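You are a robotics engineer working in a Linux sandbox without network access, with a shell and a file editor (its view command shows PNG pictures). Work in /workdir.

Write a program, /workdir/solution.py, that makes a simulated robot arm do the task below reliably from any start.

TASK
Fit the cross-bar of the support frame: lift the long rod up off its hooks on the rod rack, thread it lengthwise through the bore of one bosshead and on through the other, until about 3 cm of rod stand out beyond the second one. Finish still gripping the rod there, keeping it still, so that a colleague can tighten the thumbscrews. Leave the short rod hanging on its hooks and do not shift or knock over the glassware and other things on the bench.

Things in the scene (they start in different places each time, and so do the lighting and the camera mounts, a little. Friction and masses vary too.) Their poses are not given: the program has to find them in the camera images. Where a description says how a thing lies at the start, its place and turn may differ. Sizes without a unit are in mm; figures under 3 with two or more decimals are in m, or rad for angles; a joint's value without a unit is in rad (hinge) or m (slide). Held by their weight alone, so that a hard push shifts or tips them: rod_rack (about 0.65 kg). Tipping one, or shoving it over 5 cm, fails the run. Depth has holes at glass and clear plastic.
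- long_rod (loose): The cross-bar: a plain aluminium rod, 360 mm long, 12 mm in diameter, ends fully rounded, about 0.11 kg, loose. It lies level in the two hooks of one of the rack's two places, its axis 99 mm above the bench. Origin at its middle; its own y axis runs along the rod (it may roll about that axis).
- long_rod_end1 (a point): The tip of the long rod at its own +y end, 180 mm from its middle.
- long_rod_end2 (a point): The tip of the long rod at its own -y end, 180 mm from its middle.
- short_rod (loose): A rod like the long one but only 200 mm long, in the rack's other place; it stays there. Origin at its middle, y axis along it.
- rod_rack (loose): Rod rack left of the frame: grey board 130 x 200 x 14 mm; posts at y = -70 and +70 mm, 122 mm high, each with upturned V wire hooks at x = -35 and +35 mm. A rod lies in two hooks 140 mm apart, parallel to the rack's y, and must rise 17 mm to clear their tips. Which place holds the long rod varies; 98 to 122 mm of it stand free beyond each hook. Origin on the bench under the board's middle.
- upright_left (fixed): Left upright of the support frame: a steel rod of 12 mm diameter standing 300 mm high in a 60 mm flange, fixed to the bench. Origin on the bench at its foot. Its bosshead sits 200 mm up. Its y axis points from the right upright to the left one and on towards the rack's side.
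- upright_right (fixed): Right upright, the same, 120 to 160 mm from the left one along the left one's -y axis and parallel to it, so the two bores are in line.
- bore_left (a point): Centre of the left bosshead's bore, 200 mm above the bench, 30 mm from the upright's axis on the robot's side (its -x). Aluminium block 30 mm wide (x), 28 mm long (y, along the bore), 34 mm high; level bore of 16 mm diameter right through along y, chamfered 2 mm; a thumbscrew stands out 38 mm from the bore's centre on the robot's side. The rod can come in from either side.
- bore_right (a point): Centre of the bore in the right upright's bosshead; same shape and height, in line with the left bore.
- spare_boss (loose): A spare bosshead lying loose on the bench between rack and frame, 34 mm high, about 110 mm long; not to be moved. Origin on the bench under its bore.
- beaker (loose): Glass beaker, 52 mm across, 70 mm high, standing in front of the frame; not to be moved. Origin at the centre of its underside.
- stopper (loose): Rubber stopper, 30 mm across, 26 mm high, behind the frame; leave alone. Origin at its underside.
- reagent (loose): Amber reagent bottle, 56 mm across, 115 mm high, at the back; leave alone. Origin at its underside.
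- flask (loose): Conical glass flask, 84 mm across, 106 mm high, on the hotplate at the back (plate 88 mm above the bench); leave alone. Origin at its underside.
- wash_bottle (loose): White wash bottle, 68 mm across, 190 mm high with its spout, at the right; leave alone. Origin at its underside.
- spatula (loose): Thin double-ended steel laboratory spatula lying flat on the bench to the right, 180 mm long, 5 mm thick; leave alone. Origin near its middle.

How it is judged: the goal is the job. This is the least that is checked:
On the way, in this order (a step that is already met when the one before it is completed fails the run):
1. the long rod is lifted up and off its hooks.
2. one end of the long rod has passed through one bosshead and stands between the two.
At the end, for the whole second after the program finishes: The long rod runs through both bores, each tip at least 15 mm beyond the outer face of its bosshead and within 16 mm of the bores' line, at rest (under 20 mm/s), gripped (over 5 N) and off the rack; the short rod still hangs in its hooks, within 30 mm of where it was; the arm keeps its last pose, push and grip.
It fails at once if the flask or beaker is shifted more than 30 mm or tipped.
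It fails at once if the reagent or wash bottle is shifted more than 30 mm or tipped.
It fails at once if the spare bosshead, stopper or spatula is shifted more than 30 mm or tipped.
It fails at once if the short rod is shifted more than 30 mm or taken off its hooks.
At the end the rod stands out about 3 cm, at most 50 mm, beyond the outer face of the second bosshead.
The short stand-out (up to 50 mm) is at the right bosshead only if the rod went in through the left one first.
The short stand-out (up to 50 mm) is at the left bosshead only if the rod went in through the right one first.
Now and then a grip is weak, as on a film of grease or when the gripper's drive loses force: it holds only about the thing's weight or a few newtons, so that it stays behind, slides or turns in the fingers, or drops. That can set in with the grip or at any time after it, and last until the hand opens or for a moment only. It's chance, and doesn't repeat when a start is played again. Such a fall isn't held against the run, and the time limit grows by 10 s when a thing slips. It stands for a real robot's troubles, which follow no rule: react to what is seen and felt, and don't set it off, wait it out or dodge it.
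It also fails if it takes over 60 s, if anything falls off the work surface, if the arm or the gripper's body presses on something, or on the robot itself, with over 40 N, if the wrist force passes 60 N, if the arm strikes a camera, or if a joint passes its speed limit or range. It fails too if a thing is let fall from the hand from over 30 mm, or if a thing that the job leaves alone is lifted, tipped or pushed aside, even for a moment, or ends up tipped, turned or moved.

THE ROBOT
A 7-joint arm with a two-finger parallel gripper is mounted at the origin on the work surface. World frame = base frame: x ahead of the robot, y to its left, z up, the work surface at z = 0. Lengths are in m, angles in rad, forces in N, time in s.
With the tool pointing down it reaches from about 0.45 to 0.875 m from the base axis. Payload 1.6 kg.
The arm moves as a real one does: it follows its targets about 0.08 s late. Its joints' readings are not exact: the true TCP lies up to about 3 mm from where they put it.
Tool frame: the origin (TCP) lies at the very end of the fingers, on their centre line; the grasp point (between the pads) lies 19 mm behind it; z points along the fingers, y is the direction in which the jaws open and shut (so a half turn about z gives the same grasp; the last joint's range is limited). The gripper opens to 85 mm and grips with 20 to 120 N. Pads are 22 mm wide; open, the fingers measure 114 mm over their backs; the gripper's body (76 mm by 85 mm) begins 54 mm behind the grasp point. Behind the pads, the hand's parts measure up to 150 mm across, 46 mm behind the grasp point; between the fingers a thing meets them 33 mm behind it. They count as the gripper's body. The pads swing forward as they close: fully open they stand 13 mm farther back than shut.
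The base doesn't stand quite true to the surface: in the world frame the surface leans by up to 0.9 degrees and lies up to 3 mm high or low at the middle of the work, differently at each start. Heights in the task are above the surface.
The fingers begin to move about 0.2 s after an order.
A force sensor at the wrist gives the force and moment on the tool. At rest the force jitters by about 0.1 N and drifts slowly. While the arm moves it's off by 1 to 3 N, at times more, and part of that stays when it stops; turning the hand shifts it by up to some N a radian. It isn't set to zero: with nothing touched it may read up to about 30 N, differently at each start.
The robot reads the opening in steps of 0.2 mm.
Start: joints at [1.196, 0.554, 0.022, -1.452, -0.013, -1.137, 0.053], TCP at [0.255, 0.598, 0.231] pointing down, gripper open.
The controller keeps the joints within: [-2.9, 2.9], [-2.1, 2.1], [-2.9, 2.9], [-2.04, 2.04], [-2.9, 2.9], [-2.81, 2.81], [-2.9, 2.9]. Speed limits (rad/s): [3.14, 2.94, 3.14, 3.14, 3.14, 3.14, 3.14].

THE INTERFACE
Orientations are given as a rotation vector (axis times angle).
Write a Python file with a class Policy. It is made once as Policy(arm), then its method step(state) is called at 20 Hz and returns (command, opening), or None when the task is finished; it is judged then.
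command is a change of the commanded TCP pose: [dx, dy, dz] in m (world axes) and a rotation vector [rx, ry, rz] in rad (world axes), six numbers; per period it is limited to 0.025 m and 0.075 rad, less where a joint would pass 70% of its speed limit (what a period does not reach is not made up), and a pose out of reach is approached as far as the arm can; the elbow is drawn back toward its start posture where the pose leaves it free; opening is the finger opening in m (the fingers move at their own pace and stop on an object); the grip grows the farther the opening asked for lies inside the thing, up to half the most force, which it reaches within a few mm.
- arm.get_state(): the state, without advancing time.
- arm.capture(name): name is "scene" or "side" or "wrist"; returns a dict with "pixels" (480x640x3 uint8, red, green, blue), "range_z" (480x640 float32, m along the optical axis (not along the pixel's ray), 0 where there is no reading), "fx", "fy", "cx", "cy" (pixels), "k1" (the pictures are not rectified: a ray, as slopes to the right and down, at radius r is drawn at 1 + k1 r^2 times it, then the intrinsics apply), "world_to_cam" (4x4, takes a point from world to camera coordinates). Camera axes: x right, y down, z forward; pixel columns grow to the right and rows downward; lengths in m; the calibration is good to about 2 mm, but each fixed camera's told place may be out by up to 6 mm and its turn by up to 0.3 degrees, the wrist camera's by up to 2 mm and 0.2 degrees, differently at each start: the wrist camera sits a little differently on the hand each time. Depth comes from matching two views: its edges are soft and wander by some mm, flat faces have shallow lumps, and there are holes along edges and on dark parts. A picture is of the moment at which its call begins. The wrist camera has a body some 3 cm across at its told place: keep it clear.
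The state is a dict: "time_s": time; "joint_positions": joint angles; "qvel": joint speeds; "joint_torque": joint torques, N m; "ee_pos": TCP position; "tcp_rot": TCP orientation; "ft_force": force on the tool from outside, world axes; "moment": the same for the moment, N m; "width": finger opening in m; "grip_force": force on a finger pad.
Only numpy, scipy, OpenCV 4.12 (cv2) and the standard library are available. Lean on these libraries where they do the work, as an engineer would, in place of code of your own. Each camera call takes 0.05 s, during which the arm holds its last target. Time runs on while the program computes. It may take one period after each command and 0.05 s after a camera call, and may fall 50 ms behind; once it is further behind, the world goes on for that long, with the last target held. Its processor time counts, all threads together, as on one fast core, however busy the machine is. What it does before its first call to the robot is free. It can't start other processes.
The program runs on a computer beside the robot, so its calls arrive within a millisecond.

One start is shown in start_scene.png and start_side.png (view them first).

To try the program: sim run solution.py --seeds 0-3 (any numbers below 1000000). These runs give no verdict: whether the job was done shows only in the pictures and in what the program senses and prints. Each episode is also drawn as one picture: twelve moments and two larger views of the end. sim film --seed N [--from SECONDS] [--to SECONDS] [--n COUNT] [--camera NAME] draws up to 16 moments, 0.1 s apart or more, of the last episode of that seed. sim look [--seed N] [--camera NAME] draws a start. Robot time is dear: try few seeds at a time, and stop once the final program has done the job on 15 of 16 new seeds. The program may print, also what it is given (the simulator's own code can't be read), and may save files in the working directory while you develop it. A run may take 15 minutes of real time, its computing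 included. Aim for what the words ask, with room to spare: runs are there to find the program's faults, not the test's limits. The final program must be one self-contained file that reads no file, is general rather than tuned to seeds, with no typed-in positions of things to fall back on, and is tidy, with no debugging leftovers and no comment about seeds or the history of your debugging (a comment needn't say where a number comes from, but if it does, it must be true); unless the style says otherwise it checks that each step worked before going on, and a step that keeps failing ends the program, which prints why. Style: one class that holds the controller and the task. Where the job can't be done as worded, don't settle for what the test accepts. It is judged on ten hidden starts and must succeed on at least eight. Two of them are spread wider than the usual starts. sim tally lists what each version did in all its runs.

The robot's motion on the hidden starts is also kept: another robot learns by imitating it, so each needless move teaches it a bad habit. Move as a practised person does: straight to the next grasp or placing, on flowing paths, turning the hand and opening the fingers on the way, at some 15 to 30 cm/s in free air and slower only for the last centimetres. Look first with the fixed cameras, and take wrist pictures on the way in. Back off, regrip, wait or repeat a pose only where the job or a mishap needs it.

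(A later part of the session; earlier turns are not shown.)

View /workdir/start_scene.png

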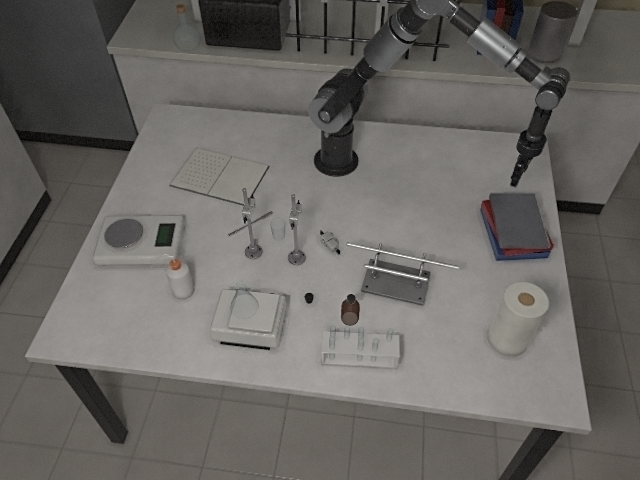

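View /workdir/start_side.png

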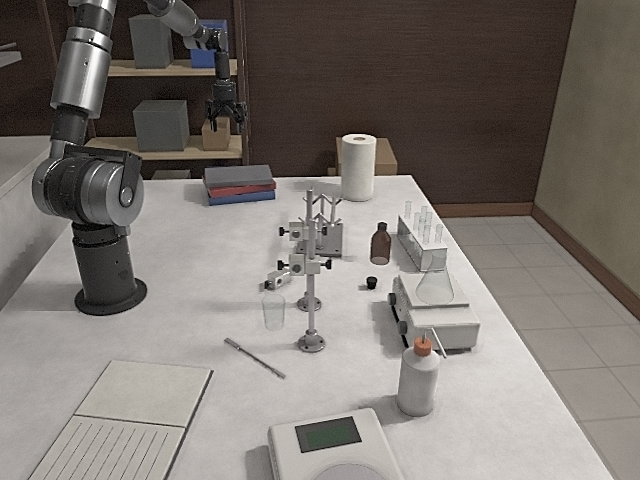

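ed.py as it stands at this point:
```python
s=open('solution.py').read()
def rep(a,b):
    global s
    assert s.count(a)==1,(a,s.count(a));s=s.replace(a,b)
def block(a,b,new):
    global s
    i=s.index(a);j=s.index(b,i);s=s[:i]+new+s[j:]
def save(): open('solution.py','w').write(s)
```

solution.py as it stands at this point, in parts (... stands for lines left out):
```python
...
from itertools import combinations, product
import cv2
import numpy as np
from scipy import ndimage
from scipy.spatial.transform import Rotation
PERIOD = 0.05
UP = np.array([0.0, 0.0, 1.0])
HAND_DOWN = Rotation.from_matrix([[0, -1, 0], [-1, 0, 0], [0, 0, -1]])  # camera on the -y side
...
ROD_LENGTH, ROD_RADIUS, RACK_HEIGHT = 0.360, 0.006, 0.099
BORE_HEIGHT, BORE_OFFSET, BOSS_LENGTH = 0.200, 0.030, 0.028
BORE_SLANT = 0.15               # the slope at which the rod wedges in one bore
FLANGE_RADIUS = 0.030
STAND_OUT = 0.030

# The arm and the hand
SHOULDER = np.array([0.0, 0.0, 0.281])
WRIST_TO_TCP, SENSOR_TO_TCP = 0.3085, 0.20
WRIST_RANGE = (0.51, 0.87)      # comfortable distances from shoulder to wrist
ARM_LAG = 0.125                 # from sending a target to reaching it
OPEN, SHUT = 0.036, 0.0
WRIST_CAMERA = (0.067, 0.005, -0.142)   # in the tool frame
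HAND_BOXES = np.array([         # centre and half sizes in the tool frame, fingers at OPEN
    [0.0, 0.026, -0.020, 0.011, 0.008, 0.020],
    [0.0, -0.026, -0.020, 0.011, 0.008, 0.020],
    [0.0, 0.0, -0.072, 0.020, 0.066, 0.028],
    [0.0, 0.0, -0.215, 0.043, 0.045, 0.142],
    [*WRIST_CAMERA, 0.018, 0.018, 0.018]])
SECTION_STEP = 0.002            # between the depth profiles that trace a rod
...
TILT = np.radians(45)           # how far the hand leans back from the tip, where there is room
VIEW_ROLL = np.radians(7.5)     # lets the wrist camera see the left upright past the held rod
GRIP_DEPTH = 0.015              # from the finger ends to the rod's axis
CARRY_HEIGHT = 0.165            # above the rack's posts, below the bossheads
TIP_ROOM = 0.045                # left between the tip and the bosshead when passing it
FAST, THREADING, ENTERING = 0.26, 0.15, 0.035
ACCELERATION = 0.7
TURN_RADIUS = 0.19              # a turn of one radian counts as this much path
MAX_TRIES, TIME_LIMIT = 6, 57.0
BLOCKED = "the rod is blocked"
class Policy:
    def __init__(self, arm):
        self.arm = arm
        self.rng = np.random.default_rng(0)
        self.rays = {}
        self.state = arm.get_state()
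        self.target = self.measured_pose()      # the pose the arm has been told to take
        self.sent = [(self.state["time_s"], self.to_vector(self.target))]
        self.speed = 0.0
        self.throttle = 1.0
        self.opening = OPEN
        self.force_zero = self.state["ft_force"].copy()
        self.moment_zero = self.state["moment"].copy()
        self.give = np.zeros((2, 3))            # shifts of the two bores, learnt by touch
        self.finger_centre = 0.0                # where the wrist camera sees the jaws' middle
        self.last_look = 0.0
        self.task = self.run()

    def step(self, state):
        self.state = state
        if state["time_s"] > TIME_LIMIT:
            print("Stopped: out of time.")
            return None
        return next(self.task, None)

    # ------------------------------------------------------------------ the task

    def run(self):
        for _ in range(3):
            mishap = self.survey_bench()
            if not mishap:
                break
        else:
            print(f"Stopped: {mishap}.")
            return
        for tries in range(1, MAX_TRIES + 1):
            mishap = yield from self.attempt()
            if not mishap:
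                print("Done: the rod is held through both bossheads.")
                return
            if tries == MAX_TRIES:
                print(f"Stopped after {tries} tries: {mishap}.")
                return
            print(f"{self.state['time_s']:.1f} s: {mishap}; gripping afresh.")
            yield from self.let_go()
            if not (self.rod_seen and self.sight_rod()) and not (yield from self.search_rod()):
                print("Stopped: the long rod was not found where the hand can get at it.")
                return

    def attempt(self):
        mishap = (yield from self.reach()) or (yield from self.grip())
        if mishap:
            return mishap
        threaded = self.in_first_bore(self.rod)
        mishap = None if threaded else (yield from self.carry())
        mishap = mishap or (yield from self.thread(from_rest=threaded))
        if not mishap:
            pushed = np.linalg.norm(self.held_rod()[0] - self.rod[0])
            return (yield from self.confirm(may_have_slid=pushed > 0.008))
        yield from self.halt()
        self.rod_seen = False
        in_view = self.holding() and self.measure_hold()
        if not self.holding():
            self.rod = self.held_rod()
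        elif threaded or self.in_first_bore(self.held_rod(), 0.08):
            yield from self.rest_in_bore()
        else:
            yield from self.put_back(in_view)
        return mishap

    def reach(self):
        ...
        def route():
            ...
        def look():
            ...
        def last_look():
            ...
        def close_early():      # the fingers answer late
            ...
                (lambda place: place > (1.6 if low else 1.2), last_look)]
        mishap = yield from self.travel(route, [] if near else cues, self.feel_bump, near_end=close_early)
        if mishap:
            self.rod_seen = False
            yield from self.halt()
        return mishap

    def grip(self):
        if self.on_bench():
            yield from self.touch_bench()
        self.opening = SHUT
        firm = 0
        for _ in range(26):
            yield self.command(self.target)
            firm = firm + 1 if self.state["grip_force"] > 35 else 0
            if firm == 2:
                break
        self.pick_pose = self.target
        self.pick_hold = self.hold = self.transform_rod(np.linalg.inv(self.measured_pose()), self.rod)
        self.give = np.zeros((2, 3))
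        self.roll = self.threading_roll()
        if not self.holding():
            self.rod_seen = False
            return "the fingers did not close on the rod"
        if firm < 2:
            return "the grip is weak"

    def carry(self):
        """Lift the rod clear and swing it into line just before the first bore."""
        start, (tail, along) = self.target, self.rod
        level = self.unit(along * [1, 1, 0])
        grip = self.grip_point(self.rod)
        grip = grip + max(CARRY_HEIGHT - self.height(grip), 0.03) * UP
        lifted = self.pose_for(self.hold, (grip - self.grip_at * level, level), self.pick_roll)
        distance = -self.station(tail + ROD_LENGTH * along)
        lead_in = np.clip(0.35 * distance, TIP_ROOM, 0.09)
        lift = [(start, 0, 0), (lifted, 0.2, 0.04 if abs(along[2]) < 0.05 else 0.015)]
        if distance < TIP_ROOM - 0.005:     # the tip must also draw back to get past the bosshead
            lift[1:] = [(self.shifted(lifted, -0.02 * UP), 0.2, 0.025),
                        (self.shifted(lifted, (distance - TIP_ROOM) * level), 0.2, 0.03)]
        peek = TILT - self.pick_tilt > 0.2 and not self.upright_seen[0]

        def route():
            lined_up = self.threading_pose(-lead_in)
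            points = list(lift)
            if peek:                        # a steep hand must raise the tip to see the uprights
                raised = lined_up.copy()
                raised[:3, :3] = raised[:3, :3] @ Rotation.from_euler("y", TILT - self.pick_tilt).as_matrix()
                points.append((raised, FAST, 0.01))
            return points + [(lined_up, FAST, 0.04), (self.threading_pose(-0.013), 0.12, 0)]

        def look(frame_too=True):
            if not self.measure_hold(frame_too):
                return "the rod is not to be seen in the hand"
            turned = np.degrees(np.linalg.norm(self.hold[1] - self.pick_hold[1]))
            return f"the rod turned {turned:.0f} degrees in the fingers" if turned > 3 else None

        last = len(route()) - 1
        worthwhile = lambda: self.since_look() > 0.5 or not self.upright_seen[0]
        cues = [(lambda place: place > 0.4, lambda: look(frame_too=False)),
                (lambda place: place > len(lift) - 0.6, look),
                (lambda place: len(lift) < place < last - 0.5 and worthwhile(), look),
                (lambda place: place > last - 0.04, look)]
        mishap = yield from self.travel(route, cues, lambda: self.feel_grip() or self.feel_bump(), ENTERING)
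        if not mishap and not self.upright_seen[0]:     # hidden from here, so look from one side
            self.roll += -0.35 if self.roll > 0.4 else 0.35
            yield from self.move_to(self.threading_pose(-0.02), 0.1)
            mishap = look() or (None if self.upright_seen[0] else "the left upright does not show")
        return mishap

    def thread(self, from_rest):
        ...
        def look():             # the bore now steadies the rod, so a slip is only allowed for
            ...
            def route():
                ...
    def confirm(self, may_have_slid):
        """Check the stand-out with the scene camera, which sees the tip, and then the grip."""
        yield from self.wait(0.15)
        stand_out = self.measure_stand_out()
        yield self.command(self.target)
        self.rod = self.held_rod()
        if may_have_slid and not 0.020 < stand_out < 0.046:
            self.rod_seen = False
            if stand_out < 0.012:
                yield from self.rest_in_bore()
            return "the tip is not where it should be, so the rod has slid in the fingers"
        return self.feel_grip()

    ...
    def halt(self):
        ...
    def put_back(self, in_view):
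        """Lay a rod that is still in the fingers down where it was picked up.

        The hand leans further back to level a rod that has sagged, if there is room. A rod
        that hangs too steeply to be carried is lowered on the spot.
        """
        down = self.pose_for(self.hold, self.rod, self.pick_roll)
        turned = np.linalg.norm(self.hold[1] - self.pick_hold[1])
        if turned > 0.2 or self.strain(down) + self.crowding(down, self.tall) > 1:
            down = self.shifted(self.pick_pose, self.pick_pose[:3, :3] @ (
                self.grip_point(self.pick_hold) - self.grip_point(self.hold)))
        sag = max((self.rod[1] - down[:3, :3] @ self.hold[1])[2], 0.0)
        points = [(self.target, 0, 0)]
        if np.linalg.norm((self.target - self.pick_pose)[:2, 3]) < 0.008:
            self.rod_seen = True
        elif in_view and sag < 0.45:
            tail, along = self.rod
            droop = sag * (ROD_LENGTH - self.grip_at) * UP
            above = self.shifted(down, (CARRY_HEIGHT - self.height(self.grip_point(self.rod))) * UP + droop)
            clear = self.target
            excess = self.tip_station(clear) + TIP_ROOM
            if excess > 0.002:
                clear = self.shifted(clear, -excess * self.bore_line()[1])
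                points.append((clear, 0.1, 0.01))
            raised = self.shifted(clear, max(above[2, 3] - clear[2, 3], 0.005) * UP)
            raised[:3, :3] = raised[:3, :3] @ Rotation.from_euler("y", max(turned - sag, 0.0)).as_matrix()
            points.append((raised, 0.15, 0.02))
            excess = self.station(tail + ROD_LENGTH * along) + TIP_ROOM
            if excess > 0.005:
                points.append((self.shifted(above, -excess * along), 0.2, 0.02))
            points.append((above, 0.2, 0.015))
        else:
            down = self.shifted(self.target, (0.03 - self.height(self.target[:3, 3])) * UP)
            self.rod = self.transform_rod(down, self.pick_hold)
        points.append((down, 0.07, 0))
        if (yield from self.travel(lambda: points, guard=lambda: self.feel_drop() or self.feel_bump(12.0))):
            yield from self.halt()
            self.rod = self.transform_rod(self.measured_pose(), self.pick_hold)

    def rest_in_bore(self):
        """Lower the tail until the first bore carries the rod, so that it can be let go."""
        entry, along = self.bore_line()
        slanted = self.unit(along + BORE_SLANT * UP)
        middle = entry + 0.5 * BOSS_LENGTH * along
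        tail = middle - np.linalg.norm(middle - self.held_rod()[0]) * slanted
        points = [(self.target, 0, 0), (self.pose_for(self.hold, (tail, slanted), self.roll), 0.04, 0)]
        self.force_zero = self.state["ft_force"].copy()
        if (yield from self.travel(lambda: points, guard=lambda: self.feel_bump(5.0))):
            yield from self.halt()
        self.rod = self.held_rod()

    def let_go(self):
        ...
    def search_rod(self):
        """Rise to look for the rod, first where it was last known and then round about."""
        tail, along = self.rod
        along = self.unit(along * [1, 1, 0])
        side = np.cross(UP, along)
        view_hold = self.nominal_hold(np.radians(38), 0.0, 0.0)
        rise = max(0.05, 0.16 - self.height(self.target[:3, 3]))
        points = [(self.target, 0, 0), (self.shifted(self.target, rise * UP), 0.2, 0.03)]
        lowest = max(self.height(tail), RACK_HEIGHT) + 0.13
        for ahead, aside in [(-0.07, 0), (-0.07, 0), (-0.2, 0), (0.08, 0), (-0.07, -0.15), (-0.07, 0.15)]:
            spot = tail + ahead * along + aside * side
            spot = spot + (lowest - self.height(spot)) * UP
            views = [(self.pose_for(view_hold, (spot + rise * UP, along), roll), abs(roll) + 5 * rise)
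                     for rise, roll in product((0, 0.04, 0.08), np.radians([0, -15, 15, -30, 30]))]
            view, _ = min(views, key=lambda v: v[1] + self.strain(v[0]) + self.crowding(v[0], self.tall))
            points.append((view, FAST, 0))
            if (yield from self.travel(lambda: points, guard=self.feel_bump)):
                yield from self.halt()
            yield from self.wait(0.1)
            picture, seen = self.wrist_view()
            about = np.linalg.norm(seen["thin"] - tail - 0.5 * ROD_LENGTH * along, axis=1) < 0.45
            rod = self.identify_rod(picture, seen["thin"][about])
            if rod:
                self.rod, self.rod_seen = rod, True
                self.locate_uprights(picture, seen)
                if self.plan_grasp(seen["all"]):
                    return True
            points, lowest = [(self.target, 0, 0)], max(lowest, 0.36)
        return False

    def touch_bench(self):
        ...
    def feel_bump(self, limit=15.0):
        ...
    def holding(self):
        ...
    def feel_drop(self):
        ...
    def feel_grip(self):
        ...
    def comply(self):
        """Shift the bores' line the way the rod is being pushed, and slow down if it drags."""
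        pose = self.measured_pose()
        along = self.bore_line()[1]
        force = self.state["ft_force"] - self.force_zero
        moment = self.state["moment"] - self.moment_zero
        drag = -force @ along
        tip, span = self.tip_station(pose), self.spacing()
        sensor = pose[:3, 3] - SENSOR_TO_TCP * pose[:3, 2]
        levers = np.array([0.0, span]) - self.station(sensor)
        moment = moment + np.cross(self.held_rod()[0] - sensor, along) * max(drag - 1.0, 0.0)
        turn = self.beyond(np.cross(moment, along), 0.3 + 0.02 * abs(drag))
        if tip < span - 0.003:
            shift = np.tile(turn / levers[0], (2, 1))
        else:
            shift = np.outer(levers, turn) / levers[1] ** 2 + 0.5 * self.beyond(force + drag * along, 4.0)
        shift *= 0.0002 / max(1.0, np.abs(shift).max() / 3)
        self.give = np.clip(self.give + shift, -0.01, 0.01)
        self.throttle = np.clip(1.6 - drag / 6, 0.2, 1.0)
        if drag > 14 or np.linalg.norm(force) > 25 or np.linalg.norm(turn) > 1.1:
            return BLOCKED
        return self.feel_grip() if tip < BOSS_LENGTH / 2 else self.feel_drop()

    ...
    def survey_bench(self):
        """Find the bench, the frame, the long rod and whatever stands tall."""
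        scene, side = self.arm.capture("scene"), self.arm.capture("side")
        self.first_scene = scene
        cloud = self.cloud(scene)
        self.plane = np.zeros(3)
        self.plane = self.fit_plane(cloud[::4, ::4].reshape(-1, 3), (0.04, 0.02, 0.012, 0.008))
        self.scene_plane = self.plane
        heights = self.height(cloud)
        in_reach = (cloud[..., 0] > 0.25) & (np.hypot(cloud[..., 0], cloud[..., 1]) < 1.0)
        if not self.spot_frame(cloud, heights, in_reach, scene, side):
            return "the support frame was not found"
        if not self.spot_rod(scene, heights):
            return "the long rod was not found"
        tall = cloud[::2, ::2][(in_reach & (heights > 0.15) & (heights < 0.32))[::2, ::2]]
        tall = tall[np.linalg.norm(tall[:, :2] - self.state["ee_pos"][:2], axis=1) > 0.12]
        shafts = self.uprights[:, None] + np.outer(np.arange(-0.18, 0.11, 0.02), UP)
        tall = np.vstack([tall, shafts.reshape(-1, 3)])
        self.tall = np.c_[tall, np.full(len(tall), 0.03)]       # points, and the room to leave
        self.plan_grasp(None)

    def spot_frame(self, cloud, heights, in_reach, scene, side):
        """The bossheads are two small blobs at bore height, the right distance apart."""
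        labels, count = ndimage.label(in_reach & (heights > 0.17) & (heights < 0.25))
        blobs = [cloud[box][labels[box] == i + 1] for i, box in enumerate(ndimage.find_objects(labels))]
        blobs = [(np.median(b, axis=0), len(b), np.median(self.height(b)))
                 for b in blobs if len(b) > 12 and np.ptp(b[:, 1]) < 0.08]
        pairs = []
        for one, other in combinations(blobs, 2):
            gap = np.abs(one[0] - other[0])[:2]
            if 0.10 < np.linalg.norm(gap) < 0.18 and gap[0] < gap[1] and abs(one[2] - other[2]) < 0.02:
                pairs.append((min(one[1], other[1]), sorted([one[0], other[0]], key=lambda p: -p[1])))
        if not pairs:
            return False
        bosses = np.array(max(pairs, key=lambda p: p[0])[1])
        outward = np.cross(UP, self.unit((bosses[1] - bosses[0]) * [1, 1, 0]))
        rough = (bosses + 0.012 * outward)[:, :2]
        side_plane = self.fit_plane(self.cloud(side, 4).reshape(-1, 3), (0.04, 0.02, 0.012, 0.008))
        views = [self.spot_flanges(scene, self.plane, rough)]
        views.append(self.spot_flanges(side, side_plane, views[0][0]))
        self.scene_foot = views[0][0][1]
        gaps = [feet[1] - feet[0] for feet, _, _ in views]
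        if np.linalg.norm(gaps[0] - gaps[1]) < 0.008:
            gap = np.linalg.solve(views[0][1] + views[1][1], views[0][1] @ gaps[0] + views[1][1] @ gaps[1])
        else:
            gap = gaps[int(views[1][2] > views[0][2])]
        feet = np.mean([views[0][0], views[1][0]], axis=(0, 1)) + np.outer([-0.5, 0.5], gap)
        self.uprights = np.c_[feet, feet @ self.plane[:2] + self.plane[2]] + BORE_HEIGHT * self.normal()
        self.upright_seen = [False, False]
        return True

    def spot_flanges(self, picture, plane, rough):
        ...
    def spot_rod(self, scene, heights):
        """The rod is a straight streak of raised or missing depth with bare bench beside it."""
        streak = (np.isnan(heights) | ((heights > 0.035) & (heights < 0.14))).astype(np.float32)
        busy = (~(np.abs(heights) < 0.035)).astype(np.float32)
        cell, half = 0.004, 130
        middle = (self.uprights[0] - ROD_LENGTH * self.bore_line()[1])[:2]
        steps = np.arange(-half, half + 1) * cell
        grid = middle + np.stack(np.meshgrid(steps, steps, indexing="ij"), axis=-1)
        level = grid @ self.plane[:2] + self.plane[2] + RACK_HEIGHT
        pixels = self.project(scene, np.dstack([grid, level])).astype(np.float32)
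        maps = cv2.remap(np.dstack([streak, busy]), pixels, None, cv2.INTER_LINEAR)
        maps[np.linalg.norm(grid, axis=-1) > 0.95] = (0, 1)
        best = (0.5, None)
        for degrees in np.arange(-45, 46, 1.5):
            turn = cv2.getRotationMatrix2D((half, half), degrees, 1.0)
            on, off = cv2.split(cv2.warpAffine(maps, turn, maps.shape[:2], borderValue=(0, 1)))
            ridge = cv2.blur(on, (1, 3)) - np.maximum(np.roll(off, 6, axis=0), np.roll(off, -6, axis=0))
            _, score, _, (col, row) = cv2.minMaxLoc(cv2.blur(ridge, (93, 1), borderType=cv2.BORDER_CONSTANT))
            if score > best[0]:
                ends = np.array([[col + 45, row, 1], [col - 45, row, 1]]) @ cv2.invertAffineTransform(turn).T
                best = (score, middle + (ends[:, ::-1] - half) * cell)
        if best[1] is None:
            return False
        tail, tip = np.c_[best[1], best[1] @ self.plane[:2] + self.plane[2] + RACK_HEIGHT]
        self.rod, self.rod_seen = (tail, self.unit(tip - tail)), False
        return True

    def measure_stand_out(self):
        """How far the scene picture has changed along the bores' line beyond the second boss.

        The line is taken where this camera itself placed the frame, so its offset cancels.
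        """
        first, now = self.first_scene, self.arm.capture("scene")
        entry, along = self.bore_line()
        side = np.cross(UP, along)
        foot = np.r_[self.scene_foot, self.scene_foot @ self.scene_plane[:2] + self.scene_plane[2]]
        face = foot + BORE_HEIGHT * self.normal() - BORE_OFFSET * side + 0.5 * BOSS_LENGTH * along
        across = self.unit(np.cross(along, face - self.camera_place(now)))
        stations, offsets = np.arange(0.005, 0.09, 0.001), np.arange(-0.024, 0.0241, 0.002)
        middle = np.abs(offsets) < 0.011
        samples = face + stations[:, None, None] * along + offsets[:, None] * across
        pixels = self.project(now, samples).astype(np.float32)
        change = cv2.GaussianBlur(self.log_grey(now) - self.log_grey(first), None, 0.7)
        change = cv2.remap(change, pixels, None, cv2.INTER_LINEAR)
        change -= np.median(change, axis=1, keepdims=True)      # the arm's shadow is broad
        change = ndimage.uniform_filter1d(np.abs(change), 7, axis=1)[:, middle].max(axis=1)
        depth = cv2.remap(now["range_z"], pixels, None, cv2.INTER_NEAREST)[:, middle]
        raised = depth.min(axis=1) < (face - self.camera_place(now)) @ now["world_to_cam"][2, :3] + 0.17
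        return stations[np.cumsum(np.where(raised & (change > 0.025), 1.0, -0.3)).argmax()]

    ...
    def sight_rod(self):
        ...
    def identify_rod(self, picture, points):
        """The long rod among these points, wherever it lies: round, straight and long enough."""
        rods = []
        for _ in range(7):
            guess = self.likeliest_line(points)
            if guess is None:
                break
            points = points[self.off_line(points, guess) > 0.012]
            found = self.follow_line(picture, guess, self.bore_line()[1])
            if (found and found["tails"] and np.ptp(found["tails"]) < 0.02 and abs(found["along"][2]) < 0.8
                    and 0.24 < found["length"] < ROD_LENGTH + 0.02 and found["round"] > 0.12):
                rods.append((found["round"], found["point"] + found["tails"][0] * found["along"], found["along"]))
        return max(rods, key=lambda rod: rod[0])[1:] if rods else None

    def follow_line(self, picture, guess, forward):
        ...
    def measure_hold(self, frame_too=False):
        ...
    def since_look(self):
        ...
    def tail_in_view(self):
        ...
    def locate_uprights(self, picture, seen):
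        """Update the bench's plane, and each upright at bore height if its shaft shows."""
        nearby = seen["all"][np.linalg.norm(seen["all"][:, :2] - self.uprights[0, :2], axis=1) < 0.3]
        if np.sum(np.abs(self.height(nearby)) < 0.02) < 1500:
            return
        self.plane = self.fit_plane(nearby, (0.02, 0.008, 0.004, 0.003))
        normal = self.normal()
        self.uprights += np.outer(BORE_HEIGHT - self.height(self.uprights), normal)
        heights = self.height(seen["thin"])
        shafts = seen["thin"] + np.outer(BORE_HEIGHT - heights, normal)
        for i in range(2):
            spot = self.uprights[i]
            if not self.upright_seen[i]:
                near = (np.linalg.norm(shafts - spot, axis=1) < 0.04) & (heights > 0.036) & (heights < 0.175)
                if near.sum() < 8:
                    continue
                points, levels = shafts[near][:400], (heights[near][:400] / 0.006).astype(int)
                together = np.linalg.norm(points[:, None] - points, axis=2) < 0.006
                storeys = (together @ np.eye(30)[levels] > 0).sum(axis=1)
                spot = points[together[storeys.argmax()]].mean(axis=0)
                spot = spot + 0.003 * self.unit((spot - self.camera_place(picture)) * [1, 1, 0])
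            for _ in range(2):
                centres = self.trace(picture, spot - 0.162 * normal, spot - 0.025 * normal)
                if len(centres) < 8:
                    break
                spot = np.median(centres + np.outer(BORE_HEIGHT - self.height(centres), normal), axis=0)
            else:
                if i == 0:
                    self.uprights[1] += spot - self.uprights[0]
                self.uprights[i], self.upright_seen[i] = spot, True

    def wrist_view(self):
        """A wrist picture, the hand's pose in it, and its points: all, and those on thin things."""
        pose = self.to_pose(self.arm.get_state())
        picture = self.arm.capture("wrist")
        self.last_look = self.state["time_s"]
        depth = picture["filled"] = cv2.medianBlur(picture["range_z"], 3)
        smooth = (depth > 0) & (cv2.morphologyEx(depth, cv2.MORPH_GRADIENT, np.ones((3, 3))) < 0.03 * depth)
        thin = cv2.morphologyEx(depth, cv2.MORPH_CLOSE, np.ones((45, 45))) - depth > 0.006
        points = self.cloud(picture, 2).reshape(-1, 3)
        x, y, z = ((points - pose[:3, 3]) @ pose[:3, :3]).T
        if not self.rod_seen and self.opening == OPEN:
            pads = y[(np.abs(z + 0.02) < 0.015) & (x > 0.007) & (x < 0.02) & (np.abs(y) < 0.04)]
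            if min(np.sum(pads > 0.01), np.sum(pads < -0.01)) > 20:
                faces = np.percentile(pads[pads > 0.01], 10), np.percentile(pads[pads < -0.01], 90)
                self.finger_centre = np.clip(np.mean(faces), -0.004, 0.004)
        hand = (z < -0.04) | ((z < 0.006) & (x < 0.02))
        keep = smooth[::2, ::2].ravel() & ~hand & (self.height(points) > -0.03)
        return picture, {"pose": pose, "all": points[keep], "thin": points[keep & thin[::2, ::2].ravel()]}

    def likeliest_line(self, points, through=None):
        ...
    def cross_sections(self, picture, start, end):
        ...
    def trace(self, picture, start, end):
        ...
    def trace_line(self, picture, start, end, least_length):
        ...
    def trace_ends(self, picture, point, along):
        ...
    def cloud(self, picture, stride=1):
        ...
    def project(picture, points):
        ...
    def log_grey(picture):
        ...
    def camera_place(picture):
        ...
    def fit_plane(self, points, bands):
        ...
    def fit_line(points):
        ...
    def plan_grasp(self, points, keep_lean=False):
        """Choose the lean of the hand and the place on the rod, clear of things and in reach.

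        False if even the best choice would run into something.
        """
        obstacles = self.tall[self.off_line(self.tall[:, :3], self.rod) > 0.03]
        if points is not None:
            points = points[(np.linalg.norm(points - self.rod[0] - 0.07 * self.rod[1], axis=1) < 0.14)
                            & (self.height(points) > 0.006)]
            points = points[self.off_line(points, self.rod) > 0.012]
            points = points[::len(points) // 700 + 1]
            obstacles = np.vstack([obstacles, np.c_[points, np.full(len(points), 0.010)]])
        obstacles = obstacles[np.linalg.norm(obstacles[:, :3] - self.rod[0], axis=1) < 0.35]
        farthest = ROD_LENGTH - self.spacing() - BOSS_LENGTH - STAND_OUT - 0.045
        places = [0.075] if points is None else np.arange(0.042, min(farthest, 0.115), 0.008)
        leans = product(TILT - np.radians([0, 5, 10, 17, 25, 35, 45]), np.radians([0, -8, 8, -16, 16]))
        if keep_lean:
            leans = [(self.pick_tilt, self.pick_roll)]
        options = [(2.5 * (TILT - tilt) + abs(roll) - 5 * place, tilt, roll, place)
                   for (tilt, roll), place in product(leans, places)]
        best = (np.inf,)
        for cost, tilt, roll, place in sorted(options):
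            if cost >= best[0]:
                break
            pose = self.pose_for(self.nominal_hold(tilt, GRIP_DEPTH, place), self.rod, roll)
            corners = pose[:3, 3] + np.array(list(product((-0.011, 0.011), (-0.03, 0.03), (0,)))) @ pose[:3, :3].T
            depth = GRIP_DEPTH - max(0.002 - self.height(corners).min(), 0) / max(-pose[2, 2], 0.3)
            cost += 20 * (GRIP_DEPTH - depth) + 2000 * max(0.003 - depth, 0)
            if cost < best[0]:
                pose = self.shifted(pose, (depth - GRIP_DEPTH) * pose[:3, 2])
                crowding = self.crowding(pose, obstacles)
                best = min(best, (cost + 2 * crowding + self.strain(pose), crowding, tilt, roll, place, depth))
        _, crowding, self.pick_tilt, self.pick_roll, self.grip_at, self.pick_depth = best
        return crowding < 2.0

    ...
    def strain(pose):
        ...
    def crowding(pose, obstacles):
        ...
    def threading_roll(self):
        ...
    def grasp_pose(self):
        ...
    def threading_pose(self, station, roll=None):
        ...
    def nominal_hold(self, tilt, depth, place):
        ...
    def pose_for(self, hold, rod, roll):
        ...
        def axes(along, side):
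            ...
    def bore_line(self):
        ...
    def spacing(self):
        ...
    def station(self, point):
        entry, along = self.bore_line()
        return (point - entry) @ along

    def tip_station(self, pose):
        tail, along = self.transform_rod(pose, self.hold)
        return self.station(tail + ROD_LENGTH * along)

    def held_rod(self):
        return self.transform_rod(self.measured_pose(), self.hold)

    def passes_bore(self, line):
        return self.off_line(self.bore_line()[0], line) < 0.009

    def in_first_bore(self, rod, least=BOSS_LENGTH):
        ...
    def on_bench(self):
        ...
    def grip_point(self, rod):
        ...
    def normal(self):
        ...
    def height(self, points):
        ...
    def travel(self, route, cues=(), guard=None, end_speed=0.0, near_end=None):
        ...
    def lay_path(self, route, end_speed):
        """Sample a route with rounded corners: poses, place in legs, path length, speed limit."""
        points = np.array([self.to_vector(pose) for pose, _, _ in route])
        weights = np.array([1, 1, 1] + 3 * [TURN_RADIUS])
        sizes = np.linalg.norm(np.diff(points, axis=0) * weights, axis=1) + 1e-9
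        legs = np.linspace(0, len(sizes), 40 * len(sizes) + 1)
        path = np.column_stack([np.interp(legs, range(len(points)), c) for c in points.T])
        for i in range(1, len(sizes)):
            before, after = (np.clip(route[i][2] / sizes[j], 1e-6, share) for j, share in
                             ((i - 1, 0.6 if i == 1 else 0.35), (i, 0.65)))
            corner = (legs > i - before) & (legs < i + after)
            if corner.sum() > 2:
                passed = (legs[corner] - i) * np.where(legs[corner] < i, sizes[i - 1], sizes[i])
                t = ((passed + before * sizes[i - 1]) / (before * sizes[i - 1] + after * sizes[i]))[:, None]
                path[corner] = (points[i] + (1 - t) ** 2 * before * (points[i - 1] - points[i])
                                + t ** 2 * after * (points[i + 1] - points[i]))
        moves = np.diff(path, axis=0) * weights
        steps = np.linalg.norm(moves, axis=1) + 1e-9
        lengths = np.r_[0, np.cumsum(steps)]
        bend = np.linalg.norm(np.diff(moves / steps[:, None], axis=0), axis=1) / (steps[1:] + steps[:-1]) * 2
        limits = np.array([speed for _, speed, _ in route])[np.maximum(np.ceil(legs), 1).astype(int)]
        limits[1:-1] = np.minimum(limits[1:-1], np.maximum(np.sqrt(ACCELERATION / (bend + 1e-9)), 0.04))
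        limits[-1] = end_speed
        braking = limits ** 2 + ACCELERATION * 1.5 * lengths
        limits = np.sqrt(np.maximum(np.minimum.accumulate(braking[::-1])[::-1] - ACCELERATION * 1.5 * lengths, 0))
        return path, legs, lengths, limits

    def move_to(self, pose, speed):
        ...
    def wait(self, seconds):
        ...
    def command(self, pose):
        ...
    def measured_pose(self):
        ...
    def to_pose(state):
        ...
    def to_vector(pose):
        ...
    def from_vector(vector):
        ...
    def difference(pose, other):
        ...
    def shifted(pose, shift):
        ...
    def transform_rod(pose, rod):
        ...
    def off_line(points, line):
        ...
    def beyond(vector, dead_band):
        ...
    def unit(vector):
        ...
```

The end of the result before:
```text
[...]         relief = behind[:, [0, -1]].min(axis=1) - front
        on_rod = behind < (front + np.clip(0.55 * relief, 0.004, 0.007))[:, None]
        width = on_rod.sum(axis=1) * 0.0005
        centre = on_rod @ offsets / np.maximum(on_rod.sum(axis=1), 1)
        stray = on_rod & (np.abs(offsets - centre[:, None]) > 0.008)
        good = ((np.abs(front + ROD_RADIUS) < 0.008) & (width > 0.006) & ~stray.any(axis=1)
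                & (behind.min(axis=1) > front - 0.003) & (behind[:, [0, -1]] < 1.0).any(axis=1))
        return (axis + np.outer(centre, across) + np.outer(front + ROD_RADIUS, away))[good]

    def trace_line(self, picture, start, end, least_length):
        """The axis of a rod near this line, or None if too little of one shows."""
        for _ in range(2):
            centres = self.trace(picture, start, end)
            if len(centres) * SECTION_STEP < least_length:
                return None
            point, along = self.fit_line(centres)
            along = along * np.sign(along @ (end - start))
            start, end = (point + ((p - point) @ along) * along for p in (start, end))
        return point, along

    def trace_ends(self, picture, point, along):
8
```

```bash
cd /workdir; python3 - <<'E'
from ed import *
block("        for i in range(2):\n            spot = self.uprights[i]","    def wrist_view",'''        left = self.locate_shaft(picture, seen["thin"], 0)
        if left is None:
            return
        self.uprights += left - self.uprights[0]
        self.upright_seen[0] = True
        right = self.locate_shaft(picture, seen["thin"], 1)
        if right is not None:
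            self.uprights[1], self.upright_seen[1] = right, True

    def locate_shaft(self, picture, points, which):
        """An upright's axis at bore height, traced between its flange and its bosshead."""
        spot, normal = self.uprights[which], self.normal()
        if not self.upright_seen[which]:    # start from the tallest column of points near by
            heights = self.height(points)
            points = points + np.outer(BORE_HEIGHT - heights, normal)
            near = (np.linalg.norm(points - spot, axis=1) < 0.03) & (heights > 0.036) & (heights < 0.175)
            if near.sum() < 8:
                return None
            points, levels = points[near][:400], (heights[near][:400] / 0.006).astype(int)
            together = np.linalg.norm(points[:, None] - points, axis=2) < 0.006
            storeys = (together @ np.eye(30)[levels] > 0).sum(axis=1)
            spot = points[together[storeys.argmax()]].mean(axis=0)
            spot = spot + 0.003 * self.unit((spot - self.camera_place(picture)) * [1, 1, 0])
        for _ in range(2):
            centres = self.trace(picture, spot - 0.162 * normal, spot - 0.025 * normal)
            if len(centres) < 8:
                return None
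            spot = np.median(centres + np.outer(BORE_HEIGHT - self.height(centres), normal), axis=0)
        return spot

''')
rep('''        normal = self.normal()
        self.uprights += np.outer(BORE_HEIGHT - self.height(self.uprights), normal)
        heights = self.height(seen["thin"])
        shafts = seen["thin"] + np.outer(BORE_HEIGHT - heights, normal)
''','''        self.uprights += np.outer(BORE_HEIGHT - self.height(self.uprights), self.normal())
''')
rep('''"""Update the bench's plane, and each upright at bore height if its shaft shows."""''','''"""Update the bench's plane, the frame's place by the left upright, and its turn by the right."""''')
rep('''        distance = -self.station(tail + ROD_LENGTH * along)
        lead_in = np.clip(0.35 * distance, TIP_ROOM, 0.09)
''','''        lead_in = np.clip(-0.35 * self.station(tail + ROD_LENGTH * along), TIP_ROOM, 0.09)
''')
rep('''        if distance < TIP_ROOM - 0.005:     # the tip must also draw back to get past the bosshead
''','''        draw_back = self.draw_back(self.rod)
        if draw_back > 0.005:
''')
rep("(distance - TIP_ROOM) * level","-draw_back * level")
rep('''            tail, along = self.rod
            droop''','''            droop''')
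rep('''            excess = self.station(tail + ROD_LENGTH * along) + TIP_ROOM
            if excess > 0.005:
                points.append((self.shifted(above, -excess * along), 0.2, 0.02))
''','''            if self.draw_back(self.rod) > 0.005:
                points.append((self.shifted(above, -self.draw_back(self.rod) * self.rod[1]), 0.2, 0.02))
''')
rep("    def held_rod(self):",'''    def draw_back(self, rod):
        """How far a rod must move back along itself for its tip to get past the bosshead."""
        excess = self.station(rod[0] + ROD_LENGTH * rod[1]) + TIP_ROOM
        return excess / max(rod[1] @ self.bore_line()[1], 0.6)

    def held_rod(self):''')
block("        self.arm = arm","    def step(self",'''        self.arm = arm
        self.state = arm.get_state()
        self.rng = np.random.default_rng(0)
        self.rays = {}

        # Motion and touch
        self.target = self.measured_pose()      # the pose the arm has been told to take
        self.sent = [(self.state["time_s"], self.to_vector(self.target))]
        self.speed, self.throttle, self.opening = 0.0, 1.0, OPEN
        self.force_zero, self.moment_zero = self.state["ft_force"].copy(), self.state["moment"].copy()

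        # The scene
        self.plane = np.zeros(3)                # the bench, as z = a x + b y + c
        self.uprights = None                    # left and right axis at bore height
        self.upright_seen = [False, False]      # by the wrist camera
        self.give = np.zeros((2, 3))            # shifts of the two bores, learnt by touch
        self.rod, self.rod_seen = None, False   # where it lies or last lay; sure enough to grip?
        self.tall = None                        # points on tall things, and the room to leave them
        self.first_scene = self.scene_plane = self.scene_foot = None
        self.stand_out = None
        self.last_look = 0.0

        # The grasp
        self.finger_centre = 0.0                # where the wrist camera sees the jaws' middle
        self.grip_at = None                     # distance from the tail
        self.pick_tilt = self.pick_roll = self.pick_depth = self.pick_pose = None
        self.hold = self.pick_hold = None       # the rod in the tool frame: now, and as gripped
        self.roll = None                        # of the hand about the rod while threading

        self.task = self.run()

''')
rep("        self.plane = np.zeros(3)\n        self.plane = self.fit","        self.plane = self.fit")
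rep("        self.upright_seen = [False, False]\n        return True","        return True")
rep("self.rod, self.rod_seen = (tail, self.unit(tip - tail)), False","self.rod = (tail, self.unit(tip - tail))")
rep("np.full(len(tall), 0.03)]       # points, and the room to leave","np.full(len(tall), 0.03)]")
rep("labels, count =","labels, _ =")
rep("        entry, along = self.bore_line()\n        side = np.cross(UP, along)\n        foot","        along = self.bore_line()[1]\n        side = np.cross(UP, along)\n        foot")
rep('print("Done: the rod is held through both bossheads.")','''print(f"Done: the rod is held through both bossheads; its tip is seen "
                      f"{1000 * self.stand_out:.0f} mm beyond the second.")''')
rep("        stand_out = self.measure_stand_out()","        self.stand_out = self.measure_stand_out()")
rep("not 0.020 < stand_out <","not 0.020 < self.stand_out <")
rep("if stand_out < 0.012","if self.stand_out < 0.012")
rep("    def attempt(self):\n",'    def attempt(self):\n        """One grip, from reaching to the last check. A mishap leaves the rod safe to let go."""\n')
rep("    def grip(self):\n",'    def grip(self):\n        """Close the fingers and check, by opening and force, that they hold the rod."""\n')
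rep("""                rods.append((found["round"], found["point"] + found["tails"][0] * found["along"], found["along"]))
""","""                tail = found["point"] + found["tails"][0] * found["along"]
                rods.append((found["round"], tail, found["along"]))
""")
rep("""            corners = pose[:3, 3] + np.array(list(product((-0.011, 0.011), (-0.03, 0.03), (0,)))) @ pose[:3, :3].T
""","""            corners = pose[:3, 3] + FINGER_ENDS @ pose[:3, :3].T
""")
rep("WRIST_CAMERA = (","FINGER_ENDS = np.array(list(product((-0.011, 0.011), (-0.03, 0.03), (0.0,))))\nWRIST_CAMERA = (")
rep("""        limits = np.sqrt(np.maximum(np.minimum.accumulate(braking[::-1])[::-1] - ACCELERATION * 1.5 * lengths, 0))
""","""        limits = np.sqrt(np.maximum(np.minimum.accumulate(braking[::-1])[::-1] - braked, 0))
""")
rep("        braking = limits ** 2 + ACCELERATION * 1.5 * lengths\n","        braked = 1.5 * ACCELERATION * lengths\n        braking = limits ** 2 + braked\n")
save()
E
sim run solution.py --seeds 1000-1015 | grep -v -e printed -e drawn | sed 's/(forces smoothed.*limit)//'
```

```text
seed 1000: ran (9.51 s, 0.11 s of it while the program computed)
  peaks : {'wrist_N': 2.51, 'joint_speed': 0.37}
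    Done: the rod is held through both bossheads; its tip is seen 28 mm beyond the second.
seed 1001: ran (10.01 s, 0.16 s of it while the program computed)
  peaks : {'wrist_N': 2.67, 'joint_speed': 0.36}
    Done: the rod is held through both bossheads; its tip is seen 29 mm beyond the second.
seed 1002: ran (9.61 s, 0.06 s of it while the program computed)
  peaks : {'wrist_N': 2.97, 'joint_speed': 0.38}
    Done: the rod is held through both bossheads; its tip is seen 31 mm beyond the second.
seed 1003: ran (9.92 s, 0.12 s of it while the program computed)
  peaks : {'wrist_N': 2.98, 'joint_speed': 0.31}
    Done: the rod is held through both bossheads; its tip is seen 28 mm beyond the second.
seed 1004: ran (9.09 s, 0.09 s of it while the program computed)
  peaks : {'wrist_N': 3.05, 'joint_speed': 0.38}
    Done: the rod is held through both bossheads; its tip is seen 29 mm beyond the second.
seed 1005: ran (9.23 s, 0.08 s of it while the program computed)
  peaks : {'wrist_N': 2.51, 'joint_speed': 0.35}
    Done: the rod is held through both bossheads; its tip is seen 32 mm beyond the second.
seed 1006: ran (9.55 s)
  peaks : {'wrist_N': 2.64, 'joint_speed': 0.37}
    Done: the rod is held through both bossheads; its tip is seen 32 mm beyond the second.
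seed 1007: ran (9.28 s, 0.08 s of it while the program computed)
  peaks : {'wrist_N': 2.79, 'joint_speed': 0.37}
    Done: the rod is held through both bossheads; its tip is seen 34 mm beyond the second.
seed 1008: ran (10.54 s, 0.09 s of it while the program computed)
  peaks : {'wrist_N': 10.22, 'joint_speed': 0.37}
    3.9 s: the grip lost its force; gripping afresh.
    Done: the rod is held through both bossheads; its tip is seen 32 mm beyond the second.
seed 1009: ran (9.33 s, 0.08 s of it while the program computed)
  peaks : {'wrist_N': 2.56, 'joint_speed': 0.34}
    Done: the rod is held through both bossheads; its tip is seen 29 mm beyond the second.
seed 1010: ran (9.52 s, 0.07 s of it while the program computed)
  peaks : {'wrist_N': 3.45, 'joint_speed': 0.35}
    Done: the rod is held through both bossheads; its tip is seen 33 mm beyond the second.
seed 1011: ran (9.6 s, 0.1 s of it while the program computed)
  peaks : {'wrist_N': 2.62, 'joint_speed': 0.34}
    Done: the rod is held through both bossheads; its tip is seen 32 mm beyond the second.
seed 1012: ran (11.53 s, 0.08 s of it while the program computed)
  peaks : {'wrist_N': 9.77, 'joint_speed': 0.35}
    4.2 s: the grip lost its force; gripping afresh.
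    Done: the rod is held through both bossheads; its tip is seen 27 mm beyond the second.
seed 1013: ran (9.93 s, 0.08 s of it while the program computed)
  peaks : {'wrist_N': 2.71, 'joint_speed': 0.34}
    Done: the rod is held through both bossheads; its tip is seen 30 mm beyond the second.
seed 1014: ran (10.26 s, 0.16 s of it while the program computed)
  peaks : {'wrist_N': 3.1, 'joint_speed': 0.38}
    Done: the rod is held through both bossheads; its tip is seen 25 mm beyond the second.
seed 1015: ran (9.47 s, 0.07 s of it while the program computed)
  peaks : {'wrist_N': 3.19, 'joint_speed': 0.36}
    Done: the rod is held through both bossheads; its tip is seen 31 mm beyond the second.
16 run
```

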